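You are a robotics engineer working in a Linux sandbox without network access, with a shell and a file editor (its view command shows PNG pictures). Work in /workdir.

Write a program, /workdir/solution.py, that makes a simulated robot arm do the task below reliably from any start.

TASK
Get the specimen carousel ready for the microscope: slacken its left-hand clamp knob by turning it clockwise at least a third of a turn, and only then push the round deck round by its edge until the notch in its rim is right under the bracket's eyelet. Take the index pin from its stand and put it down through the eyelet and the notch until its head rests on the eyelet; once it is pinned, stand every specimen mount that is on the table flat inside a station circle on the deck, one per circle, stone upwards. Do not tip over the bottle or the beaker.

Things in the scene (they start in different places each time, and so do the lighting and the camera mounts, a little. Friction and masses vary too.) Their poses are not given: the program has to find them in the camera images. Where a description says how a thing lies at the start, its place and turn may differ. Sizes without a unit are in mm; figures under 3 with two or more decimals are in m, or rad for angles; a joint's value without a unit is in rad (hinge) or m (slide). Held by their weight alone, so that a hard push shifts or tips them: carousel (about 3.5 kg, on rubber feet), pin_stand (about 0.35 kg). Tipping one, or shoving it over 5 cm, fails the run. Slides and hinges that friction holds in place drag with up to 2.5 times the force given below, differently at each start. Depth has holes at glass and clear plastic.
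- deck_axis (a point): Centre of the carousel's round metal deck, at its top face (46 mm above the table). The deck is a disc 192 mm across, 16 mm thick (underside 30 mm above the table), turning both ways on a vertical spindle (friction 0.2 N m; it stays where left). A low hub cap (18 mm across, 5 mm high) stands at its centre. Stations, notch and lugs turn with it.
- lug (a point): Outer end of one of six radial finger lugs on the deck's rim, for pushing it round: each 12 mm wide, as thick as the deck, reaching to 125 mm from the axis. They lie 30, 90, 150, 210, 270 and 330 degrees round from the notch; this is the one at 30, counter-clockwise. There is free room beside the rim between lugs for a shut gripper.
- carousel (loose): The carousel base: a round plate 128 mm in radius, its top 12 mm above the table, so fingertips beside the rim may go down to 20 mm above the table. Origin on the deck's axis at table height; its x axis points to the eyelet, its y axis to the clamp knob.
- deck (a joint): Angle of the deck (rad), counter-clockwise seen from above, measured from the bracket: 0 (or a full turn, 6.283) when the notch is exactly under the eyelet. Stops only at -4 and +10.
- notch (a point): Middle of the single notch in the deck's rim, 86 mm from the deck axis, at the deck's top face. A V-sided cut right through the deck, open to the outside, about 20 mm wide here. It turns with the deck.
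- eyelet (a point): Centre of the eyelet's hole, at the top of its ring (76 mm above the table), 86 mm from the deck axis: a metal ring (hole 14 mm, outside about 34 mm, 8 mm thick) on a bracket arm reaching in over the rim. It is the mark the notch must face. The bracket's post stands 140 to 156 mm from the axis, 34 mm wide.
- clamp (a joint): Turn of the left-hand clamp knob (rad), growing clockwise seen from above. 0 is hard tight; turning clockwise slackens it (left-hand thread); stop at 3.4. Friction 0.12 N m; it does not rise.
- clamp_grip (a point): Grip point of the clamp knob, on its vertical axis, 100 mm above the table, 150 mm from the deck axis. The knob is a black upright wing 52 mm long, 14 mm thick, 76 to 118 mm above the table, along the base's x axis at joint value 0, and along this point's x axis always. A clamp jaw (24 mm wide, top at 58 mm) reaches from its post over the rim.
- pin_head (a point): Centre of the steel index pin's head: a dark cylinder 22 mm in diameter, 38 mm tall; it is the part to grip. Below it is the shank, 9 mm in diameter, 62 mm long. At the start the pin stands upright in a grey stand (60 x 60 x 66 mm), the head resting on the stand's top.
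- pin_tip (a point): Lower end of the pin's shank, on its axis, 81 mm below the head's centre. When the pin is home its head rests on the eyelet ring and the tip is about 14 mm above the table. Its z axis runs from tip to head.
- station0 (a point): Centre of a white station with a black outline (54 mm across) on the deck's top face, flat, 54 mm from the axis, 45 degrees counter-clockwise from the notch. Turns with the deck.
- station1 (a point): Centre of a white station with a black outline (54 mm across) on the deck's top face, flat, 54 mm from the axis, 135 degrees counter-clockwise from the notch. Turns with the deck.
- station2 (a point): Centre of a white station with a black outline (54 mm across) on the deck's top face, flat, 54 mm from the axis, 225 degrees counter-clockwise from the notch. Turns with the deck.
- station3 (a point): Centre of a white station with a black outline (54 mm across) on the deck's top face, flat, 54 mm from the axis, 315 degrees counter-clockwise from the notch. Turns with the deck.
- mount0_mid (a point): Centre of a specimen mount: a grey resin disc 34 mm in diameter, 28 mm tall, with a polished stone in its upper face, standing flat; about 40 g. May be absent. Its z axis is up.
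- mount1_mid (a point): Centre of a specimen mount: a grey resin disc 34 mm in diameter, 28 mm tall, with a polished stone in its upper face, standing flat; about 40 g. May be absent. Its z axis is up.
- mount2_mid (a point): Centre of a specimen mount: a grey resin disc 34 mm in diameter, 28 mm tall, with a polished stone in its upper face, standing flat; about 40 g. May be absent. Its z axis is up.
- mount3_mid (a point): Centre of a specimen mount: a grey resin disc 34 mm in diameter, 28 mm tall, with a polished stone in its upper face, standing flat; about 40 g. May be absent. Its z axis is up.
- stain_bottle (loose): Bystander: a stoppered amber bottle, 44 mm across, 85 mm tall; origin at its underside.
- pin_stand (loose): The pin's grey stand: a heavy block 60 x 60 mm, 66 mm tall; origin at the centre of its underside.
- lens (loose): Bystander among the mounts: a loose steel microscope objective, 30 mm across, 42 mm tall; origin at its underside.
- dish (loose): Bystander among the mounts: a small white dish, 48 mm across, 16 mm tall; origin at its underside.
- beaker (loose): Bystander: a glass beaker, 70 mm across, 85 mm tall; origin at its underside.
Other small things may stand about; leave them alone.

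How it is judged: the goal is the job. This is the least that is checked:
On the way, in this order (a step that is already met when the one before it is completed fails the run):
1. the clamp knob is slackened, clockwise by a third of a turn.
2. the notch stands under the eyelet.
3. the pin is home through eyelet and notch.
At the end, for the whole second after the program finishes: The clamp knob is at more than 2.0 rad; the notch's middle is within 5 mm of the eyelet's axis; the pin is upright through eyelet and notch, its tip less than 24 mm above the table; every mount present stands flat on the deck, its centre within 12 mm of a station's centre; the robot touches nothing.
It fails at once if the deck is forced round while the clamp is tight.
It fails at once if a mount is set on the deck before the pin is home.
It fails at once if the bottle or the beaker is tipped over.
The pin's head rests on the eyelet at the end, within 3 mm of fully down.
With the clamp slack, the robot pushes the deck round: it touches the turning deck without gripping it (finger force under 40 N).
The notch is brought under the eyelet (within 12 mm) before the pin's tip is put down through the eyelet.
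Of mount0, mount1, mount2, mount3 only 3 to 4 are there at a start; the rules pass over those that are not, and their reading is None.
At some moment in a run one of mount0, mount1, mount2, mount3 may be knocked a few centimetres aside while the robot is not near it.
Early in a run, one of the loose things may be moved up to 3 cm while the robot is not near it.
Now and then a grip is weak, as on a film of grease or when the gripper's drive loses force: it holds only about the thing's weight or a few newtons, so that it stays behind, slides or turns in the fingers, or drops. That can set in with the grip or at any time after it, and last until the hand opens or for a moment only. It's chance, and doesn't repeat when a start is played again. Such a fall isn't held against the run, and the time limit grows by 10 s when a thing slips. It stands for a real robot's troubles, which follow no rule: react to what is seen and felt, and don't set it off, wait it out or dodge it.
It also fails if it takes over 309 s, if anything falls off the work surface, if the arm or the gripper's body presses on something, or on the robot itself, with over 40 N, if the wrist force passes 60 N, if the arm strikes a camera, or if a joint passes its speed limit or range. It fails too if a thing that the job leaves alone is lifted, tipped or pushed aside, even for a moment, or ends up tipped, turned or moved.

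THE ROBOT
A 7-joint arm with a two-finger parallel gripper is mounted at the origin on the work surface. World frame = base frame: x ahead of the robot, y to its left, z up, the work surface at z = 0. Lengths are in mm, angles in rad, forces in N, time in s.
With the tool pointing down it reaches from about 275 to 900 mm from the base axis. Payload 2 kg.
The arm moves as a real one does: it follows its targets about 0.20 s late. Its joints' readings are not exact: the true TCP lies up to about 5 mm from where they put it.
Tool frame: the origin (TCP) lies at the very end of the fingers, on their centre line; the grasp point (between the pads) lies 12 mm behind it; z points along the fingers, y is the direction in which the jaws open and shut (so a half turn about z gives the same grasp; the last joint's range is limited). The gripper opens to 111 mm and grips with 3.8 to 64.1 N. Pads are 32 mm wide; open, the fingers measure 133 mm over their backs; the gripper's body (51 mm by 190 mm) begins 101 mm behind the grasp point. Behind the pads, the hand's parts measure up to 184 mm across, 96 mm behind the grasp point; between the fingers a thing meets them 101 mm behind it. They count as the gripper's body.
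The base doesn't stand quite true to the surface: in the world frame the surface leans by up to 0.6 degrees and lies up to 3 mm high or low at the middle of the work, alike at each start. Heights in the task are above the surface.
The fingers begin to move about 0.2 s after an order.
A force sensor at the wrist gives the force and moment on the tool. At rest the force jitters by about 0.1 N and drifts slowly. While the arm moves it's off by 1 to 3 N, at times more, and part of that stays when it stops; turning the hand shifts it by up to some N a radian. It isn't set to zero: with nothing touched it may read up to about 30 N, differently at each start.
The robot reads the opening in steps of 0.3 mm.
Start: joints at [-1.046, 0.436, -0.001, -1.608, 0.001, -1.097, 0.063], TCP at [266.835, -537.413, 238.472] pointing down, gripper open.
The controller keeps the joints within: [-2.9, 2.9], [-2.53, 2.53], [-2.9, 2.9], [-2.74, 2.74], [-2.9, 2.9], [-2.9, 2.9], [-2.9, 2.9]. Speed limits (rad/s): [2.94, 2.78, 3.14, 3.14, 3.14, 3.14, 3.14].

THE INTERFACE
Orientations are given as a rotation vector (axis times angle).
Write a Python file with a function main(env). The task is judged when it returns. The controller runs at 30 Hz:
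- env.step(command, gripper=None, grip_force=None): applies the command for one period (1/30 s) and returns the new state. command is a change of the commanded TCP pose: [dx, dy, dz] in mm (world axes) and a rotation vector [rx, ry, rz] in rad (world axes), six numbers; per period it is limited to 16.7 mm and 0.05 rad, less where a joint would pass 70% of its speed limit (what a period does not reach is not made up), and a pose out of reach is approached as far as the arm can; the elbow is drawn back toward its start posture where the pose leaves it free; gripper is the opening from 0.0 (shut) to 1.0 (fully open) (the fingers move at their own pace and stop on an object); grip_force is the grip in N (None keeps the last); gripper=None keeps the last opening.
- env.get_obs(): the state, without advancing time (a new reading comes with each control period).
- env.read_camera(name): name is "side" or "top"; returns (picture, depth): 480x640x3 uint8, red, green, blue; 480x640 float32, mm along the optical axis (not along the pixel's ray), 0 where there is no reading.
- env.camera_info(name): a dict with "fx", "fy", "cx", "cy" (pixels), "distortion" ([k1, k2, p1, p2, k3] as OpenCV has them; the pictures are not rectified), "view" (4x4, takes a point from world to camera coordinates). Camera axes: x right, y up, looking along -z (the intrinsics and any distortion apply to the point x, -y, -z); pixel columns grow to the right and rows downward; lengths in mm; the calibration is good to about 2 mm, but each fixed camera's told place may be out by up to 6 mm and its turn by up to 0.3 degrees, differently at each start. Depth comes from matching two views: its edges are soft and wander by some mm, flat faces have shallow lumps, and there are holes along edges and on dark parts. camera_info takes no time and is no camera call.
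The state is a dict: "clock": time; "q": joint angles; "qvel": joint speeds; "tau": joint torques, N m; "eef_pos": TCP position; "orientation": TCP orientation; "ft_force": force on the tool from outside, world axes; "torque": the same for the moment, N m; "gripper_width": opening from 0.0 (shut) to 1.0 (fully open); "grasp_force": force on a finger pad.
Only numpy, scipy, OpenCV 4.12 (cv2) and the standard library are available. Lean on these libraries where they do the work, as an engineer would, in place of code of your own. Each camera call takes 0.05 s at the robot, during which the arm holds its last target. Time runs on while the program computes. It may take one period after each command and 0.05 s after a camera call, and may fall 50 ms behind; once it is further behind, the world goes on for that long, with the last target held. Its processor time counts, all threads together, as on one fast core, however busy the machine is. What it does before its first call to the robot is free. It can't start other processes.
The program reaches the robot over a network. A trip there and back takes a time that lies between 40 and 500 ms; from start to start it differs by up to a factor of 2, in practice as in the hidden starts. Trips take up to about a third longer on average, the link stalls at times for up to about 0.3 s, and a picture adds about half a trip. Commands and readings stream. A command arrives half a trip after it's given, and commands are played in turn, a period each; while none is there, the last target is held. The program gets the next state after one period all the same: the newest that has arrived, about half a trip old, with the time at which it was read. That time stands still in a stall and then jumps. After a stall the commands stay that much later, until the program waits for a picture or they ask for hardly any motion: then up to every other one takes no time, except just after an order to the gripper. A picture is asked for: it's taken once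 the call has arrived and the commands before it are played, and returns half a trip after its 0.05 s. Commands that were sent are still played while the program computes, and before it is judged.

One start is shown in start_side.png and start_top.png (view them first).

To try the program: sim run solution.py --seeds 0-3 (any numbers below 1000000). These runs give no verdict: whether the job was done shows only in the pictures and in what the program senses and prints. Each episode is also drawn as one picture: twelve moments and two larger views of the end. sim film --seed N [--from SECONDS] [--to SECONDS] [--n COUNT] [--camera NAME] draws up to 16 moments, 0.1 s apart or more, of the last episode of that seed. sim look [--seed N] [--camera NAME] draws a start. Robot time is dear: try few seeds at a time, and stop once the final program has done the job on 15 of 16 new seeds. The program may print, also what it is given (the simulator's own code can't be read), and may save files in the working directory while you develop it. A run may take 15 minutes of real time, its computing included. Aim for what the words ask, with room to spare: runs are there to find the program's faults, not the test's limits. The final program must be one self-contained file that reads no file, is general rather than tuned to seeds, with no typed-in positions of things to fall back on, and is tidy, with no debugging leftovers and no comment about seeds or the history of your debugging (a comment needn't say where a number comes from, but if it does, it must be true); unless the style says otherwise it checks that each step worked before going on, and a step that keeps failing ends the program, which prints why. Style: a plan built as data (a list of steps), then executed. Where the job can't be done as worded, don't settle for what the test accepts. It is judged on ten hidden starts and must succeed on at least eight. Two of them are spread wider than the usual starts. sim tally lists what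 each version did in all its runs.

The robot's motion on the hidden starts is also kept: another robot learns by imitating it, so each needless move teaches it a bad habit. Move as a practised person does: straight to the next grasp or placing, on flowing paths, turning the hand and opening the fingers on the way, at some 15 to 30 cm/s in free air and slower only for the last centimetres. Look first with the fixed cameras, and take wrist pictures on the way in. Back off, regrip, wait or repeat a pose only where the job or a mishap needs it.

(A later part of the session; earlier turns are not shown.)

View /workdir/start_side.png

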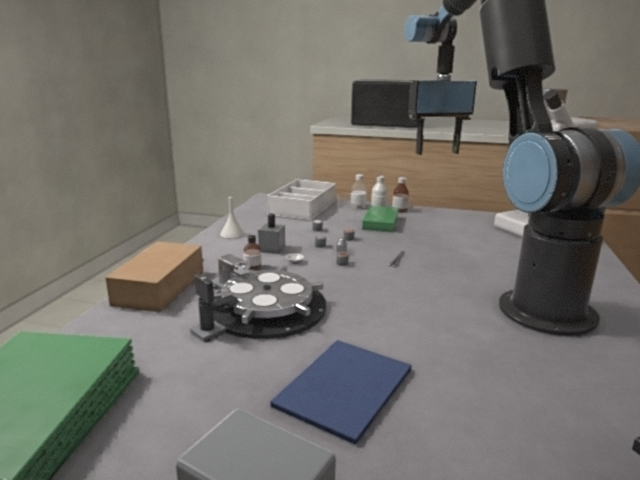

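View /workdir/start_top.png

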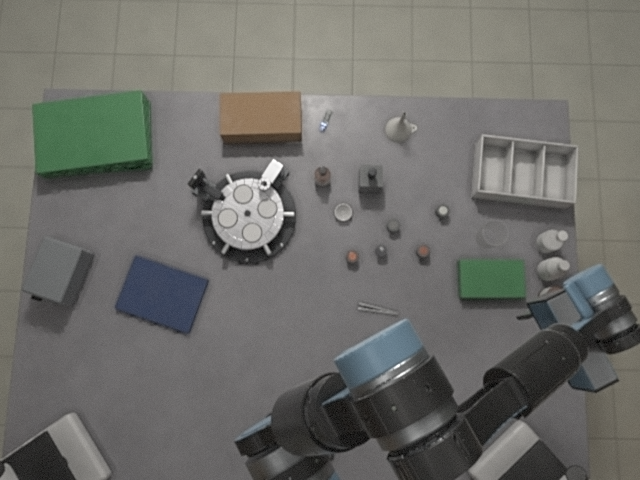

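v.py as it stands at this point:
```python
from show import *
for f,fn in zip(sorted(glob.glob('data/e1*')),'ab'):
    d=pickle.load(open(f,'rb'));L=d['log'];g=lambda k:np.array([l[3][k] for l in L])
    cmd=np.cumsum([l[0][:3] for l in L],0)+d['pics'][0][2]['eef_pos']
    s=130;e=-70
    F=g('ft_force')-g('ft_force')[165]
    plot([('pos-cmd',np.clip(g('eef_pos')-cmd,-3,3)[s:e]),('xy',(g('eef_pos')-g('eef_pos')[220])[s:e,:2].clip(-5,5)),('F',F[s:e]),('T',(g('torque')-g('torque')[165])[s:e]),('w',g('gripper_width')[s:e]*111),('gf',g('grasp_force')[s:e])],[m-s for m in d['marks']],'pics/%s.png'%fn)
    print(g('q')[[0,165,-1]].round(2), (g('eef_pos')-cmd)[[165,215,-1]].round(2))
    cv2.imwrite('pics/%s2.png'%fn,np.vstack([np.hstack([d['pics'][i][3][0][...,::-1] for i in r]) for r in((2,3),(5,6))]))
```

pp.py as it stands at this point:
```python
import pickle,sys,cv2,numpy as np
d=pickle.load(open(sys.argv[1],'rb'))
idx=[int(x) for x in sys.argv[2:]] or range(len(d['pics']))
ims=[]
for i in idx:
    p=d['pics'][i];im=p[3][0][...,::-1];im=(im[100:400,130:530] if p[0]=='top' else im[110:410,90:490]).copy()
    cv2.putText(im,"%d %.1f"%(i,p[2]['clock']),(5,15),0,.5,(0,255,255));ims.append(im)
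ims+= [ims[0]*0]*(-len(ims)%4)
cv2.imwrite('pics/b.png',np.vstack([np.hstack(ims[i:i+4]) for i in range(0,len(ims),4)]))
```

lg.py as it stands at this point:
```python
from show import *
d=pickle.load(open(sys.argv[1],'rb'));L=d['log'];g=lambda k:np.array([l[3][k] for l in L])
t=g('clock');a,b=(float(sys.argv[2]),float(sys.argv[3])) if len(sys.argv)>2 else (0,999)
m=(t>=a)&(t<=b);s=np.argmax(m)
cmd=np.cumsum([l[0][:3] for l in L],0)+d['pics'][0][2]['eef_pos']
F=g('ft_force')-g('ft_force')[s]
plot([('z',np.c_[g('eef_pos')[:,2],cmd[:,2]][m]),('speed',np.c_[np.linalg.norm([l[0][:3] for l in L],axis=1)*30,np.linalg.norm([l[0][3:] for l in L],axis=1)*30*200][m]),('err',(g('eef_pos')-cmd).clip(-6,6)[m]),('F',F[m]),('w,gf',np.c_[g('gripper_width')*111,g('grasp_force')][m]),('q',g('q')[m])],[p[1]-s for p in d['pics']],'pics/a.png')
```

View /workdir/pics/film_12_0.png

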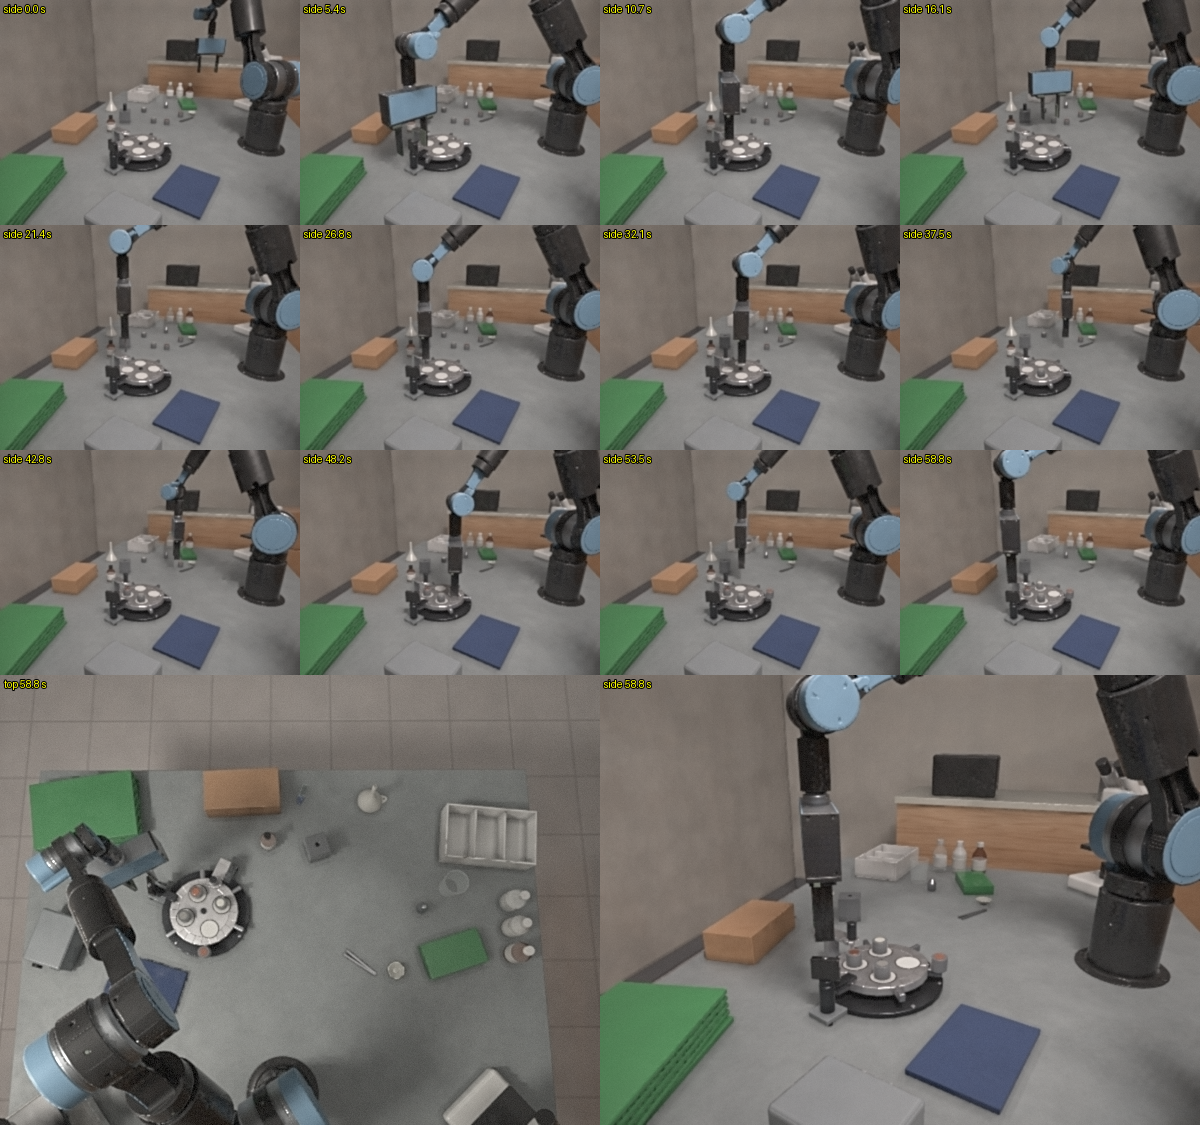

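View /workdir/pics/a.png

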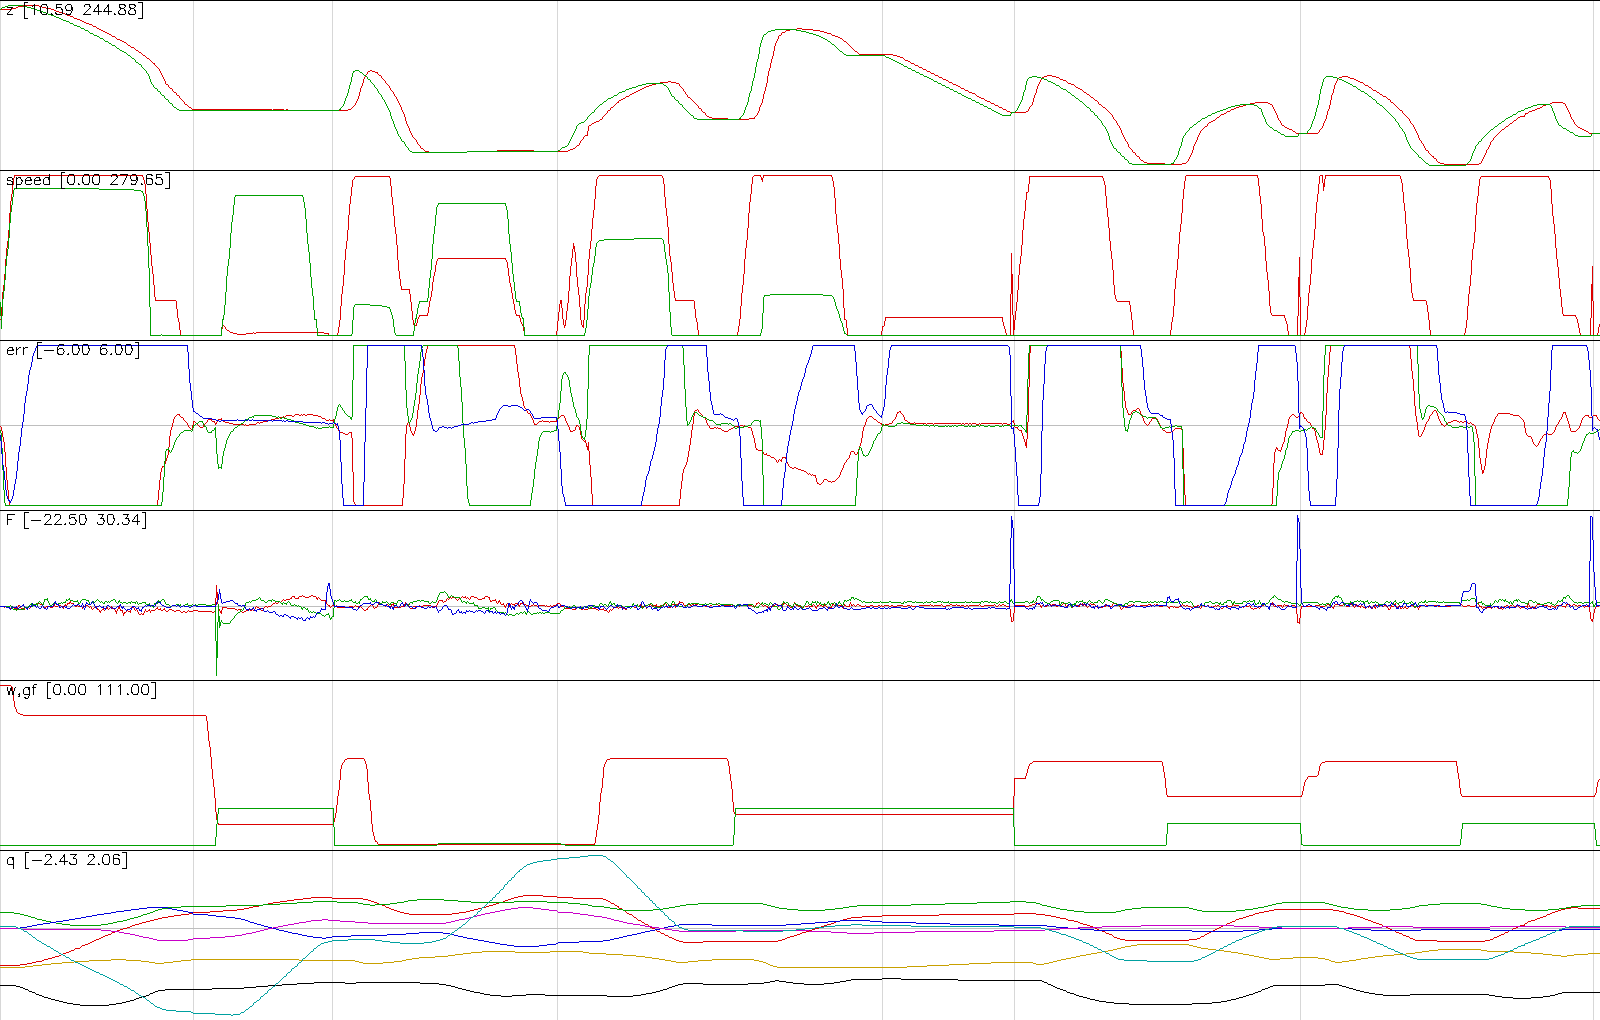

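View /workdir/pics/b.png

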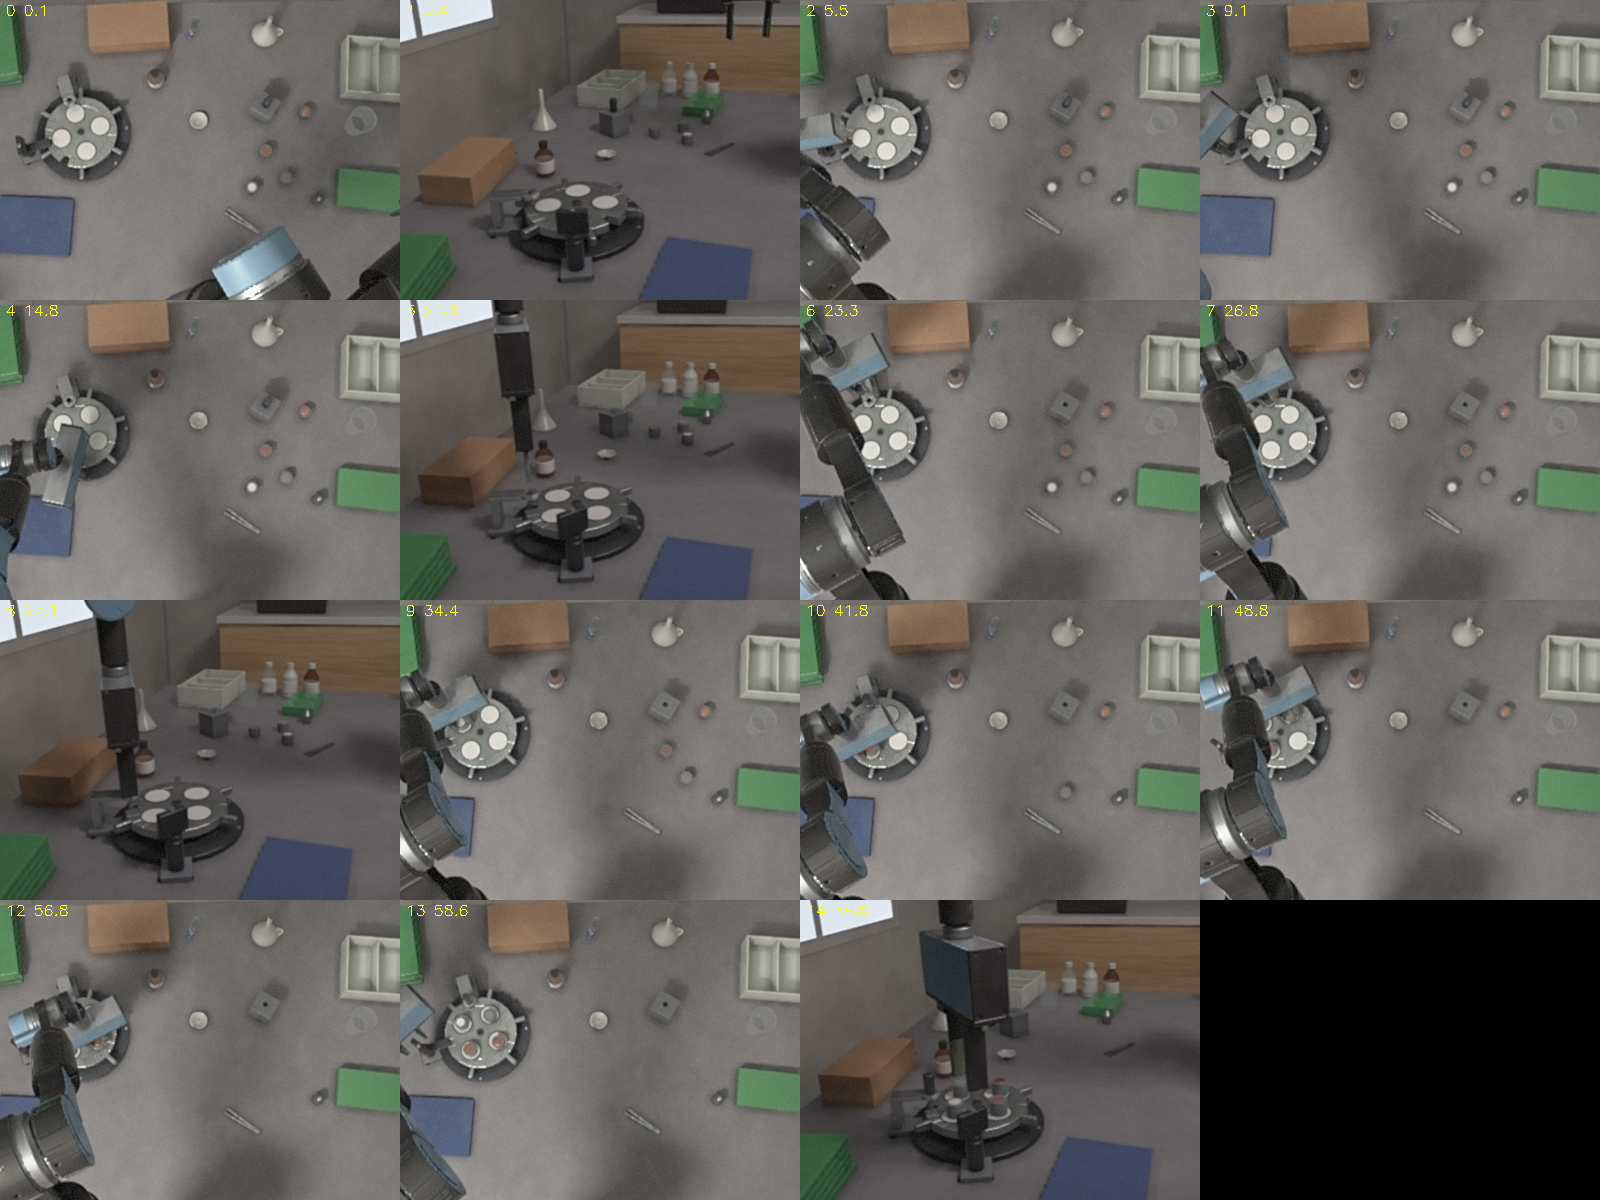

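```bash
cd /workdir; sim film --seed 0 --from 47 --to 54 --n 12 --camera side; cat > v.py <<'E'
import pickle,cv2,numpy as np,solution as S
rows=[]
for f in ('data/r_215752748.pkl','data/r_215759097.pkl'):
    d=pickle.load(open(f,'rb'));r=[]
    for i in (5,6,8,14):
        n,_,o,(im,dep),ps,c=d['pics'][i]
        cam=S.Camera(d['info'][n]);cam.axes,cam.eye=d['cams'][n]
        c=S.Carousel(**c)
        u,v=cam.project(c.eyelet+S.UP*50).astype(int)
        x=cv2.resize(cv2.convertScaleAbs(im[v-50:v+50,u-30:u+30,::-1],alpha=1.6),None,fx=7,fy=7,interpolation=cv2.INTER_CUBIC)
        P=d['frame'][0].inv().apply(o['eef_pos']-d['frame'][1])
        for p in (c.eyelet,P,P-74*S.UP):
            cv2.circle(x,tuple(((cam.project(p)-[u-30,v-50]+.5)*7).astype(int).tolist()),2,(0,0,255),-1)
        r.append(x)
    rows.append(np.hstack(r))
cv2.imwrite('pics/a.png',np.vstack(rows))
E
python3 v.py
```

View /workdir/pics/a.png

```text
picture: /workdir/pics/part_0_0.png
```

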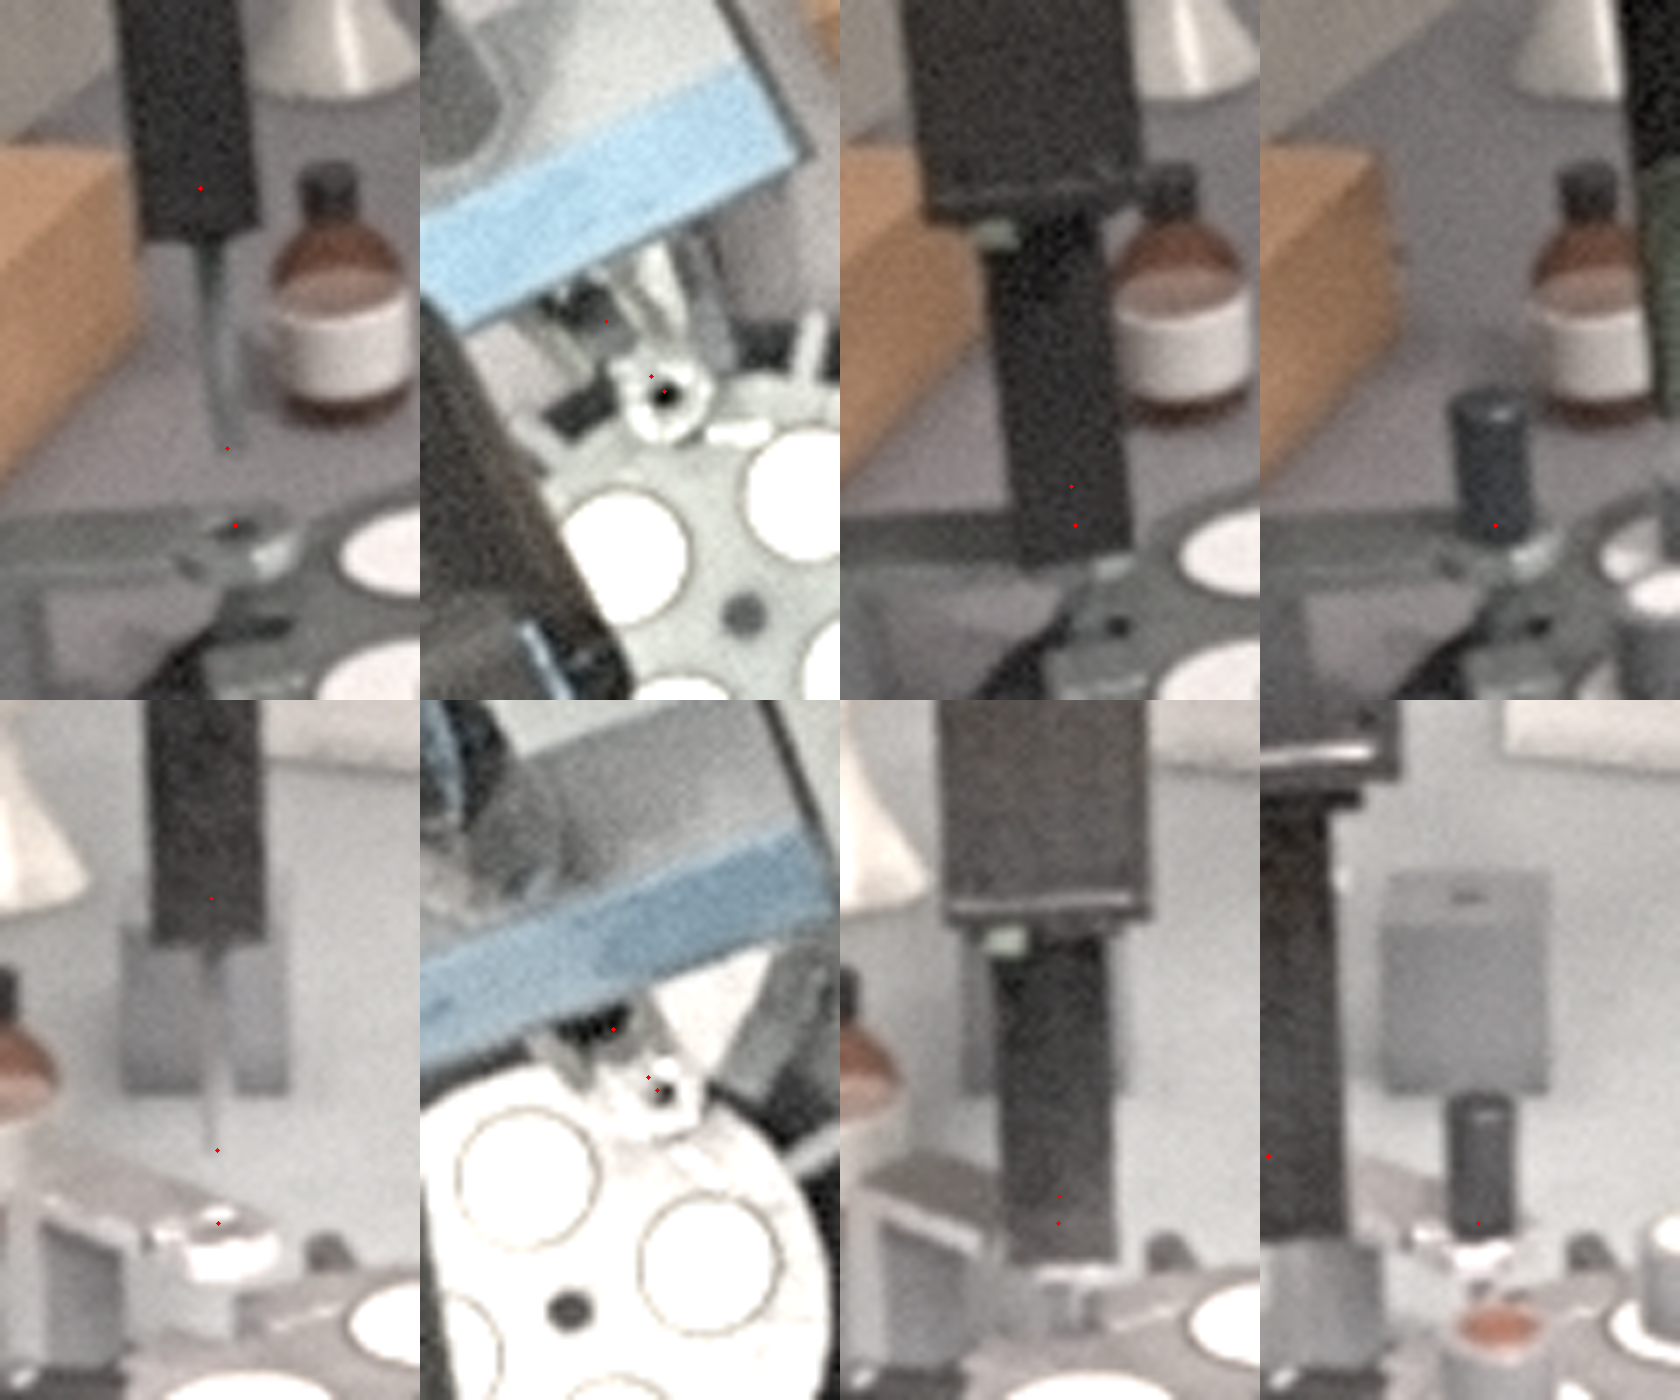

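View /workdir/pics/part_0_0.png

```bash
cd /workdir; python3 pp.py data/r_215759097.pkl 4 7 9 10 11 12 13 14; cat > v.py <<'E'
import pickle,cv2,numpy as np,solution as S
r=[]
for f in ('data/r_215752748.pkl','data/r_215759097.pkl'):
    d=pickle.load(open(f,'rb'))
    n,_,o,(im,dep),ps,c=d['pics'][5]
    cam=S.Camera(d['info'][n]);cam.axes,cam.eye=d['cams'][n]
    c=S.Carousel(**c)
    u,v=cam.project(c.eyelet+S.UP*50).astype(int);s=np.s_[v-50:v+50,u-30:u+30]
    z=(c.eyelet+50*S.UP-cam.eye)@cam.axes[:,2]
    x=cv2.applyColorMap(np.clip((dep[s]-z+100)*.6,0,255).astype(np.uint8),cv2.COLORMAP_TURBO);x[dep[s]==0]=0
    df=np.clip(128+4*(im[s].astype(int)-d['pics'][1][3][0][s]),0,255).astype(np.uint8)
    r+=[cv2.resize(y,None,fx=6,fy=6,interpolation=cv2.INTER_NEAREST) for y in (x,df)]
cv2.imwrite('pics/a.png',np.hstack(r))
E
python3 v.py
```

View /workdir/pics/a.png

View /workdir/pics/b.png

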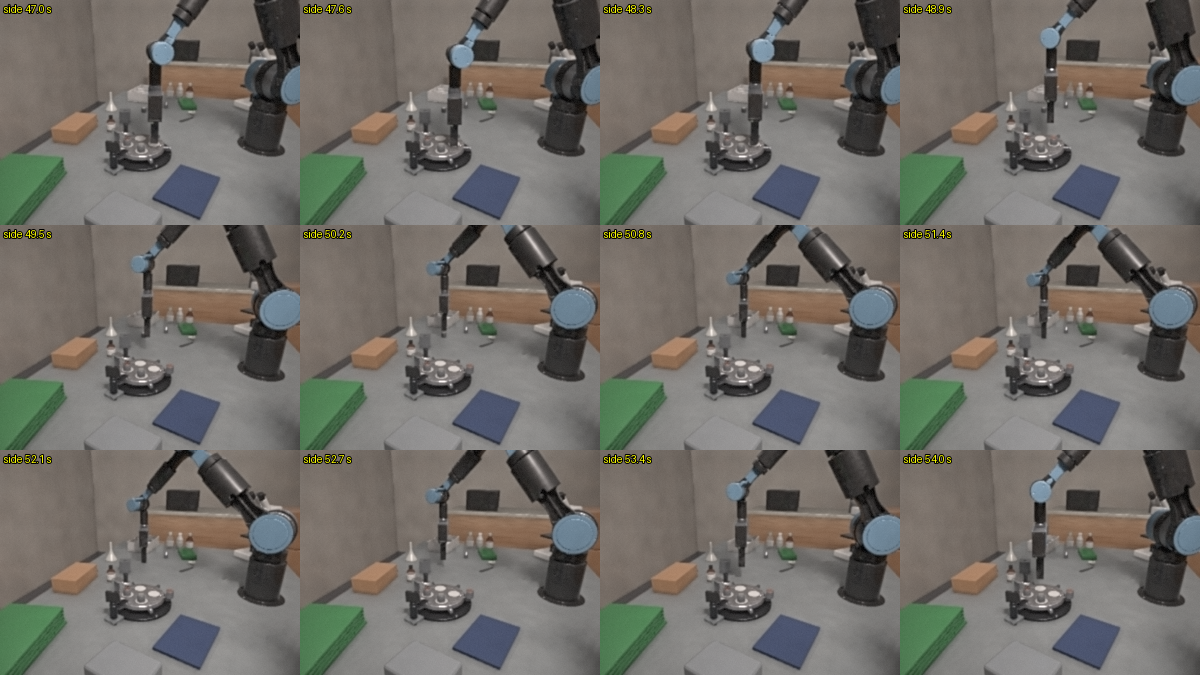

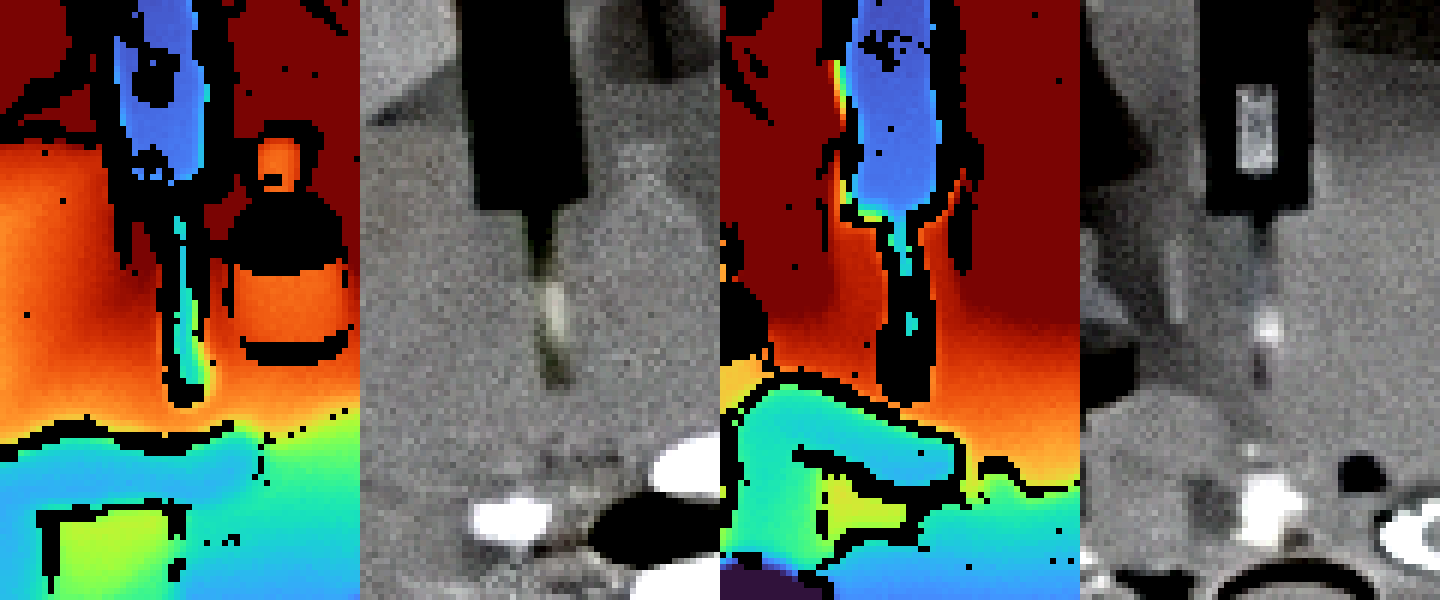

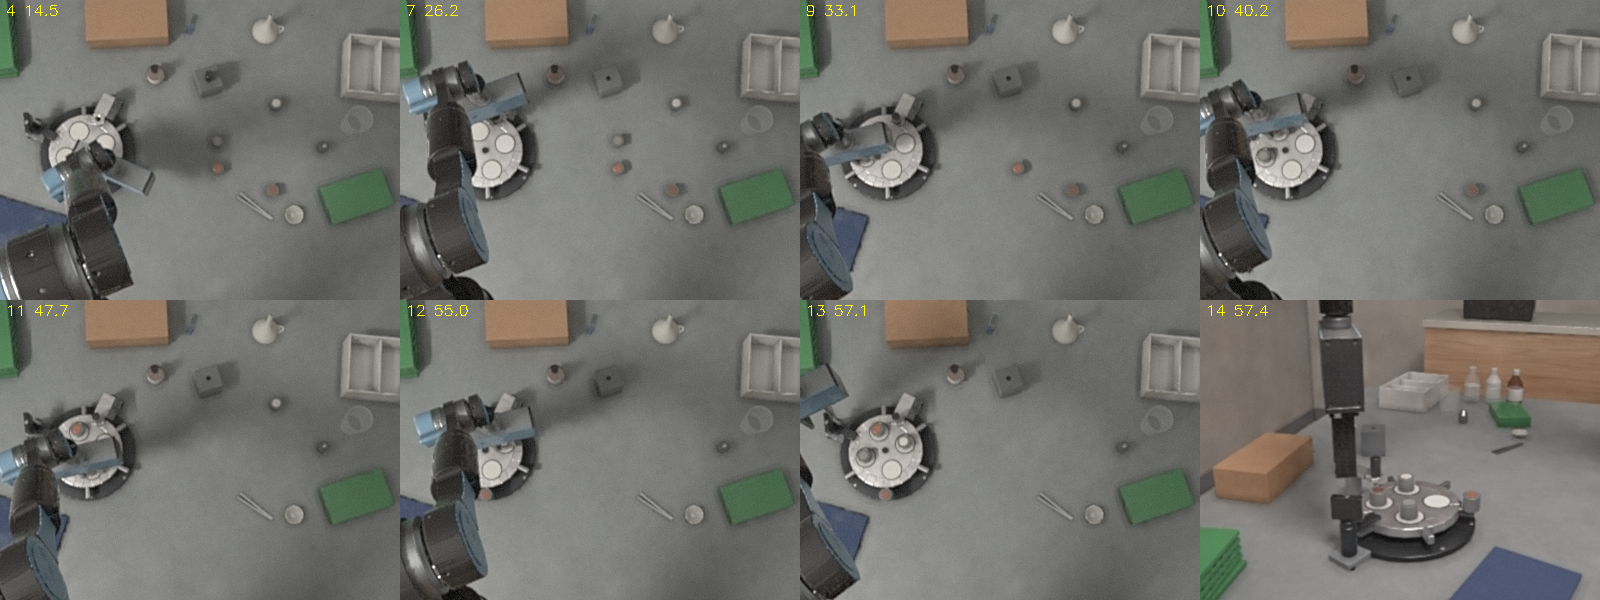

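```bash
cd /workdir; python3 lg.py data/r_215759097.pkl 15 42; python3 - <<'E'
import pickle,numpy as np
np.set_printoptions(precision=2,suppress=True,linewidth=200)
d=pickle.load(open('data/r_215752748.pkl','rb'));L=d['log']
cmd=np.cumsum([l[0][:3] for l in L],0)+d['pics'][0][2]['eef_pos']
for i in (7,9):
  k=d['pics'][i][1]
  for j in range(k-12,k+3): o=L[j][3];print(round(o['clock'],2),cmd[j,2].round(2),o['eef_pos'][2].round(2),(o['ft_force']-L[k-14][3]['ft_force']))
E
```

View /workdir/pics/a.png

```text
26.18 86.64 96.11 [-0.1   0.13 -0.08]
26.21 85.64 95.14 [ 0.23  0.25 -0.05]
26.23 84.64 94.38 [ 0.14 -0.11 -0.06]
26.27 83.64 93.13 [ 0.16 -0.16  0.1 ]
26.31 83.07 92.12 [ 0.19 -0.09 -0.12]
26.34 82.57 91.14 [ 0.04  0.2  -0.01]
26.38 82.57 90.13 [-0.23  0.07 -0.19]
26.41 82.57 89.1 [-0.43 -0.22 -0.11]
26.43 82.57 88.37 [-0.21 -0.24 -0.15]
26.48 82.57 87.27 [-1.89  0.4  15.94]
26.51 87.32 87.09 [-5.22  1.03 30.3 ]
26.54 87.32 87.14 [-4.99 -0.51 25.45]
27.14 87.94 86.86 [-0.18 -0.04  0.65]
27.18 89.06 86.89 [-0.12 -0.11  0.66]
27.2 91.25 86.87 [-0.11 -0.09  0.74]
33.77 53.61 67.41 [ 0.13 -0.68 -0.11]
33.81 52.72 65.75 [-0.21 -0.51  0.18]
33.84 52.14 64.64 [-0.2  -0.41  0.71]
33.88 52.14 63.71 [-0.3  -0.74  1.02]
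33.91 52.14 62.78 [-0.46 -0.9   0.89]
33.93 52.14 61.96 [-0.4  -0.91  1.06]
33.98 52.14 60.58 [-0.02 -1.12  0.56]
34.01 52.14 59.33 [-0.17 -1.03  0.6 ]
34.04 52.14 58.04 [-0.46 -1.01  0.45]
34.07 52.14 57.12 [-0.17 -1.05  0.66]
34.1 52.14 56.61 [-5.67 -1.04 31.06]
34.14 56.67 56.42 [-5.92 -1.89 28.12]
34.43 56.67 56.62 [-2.3  -1.86 11.24]
34.47 56.67 56.58 [-0.47 -1.06  2.35]
34.5 56.67 56.39 [-0.25 -0.87  0.87]
```

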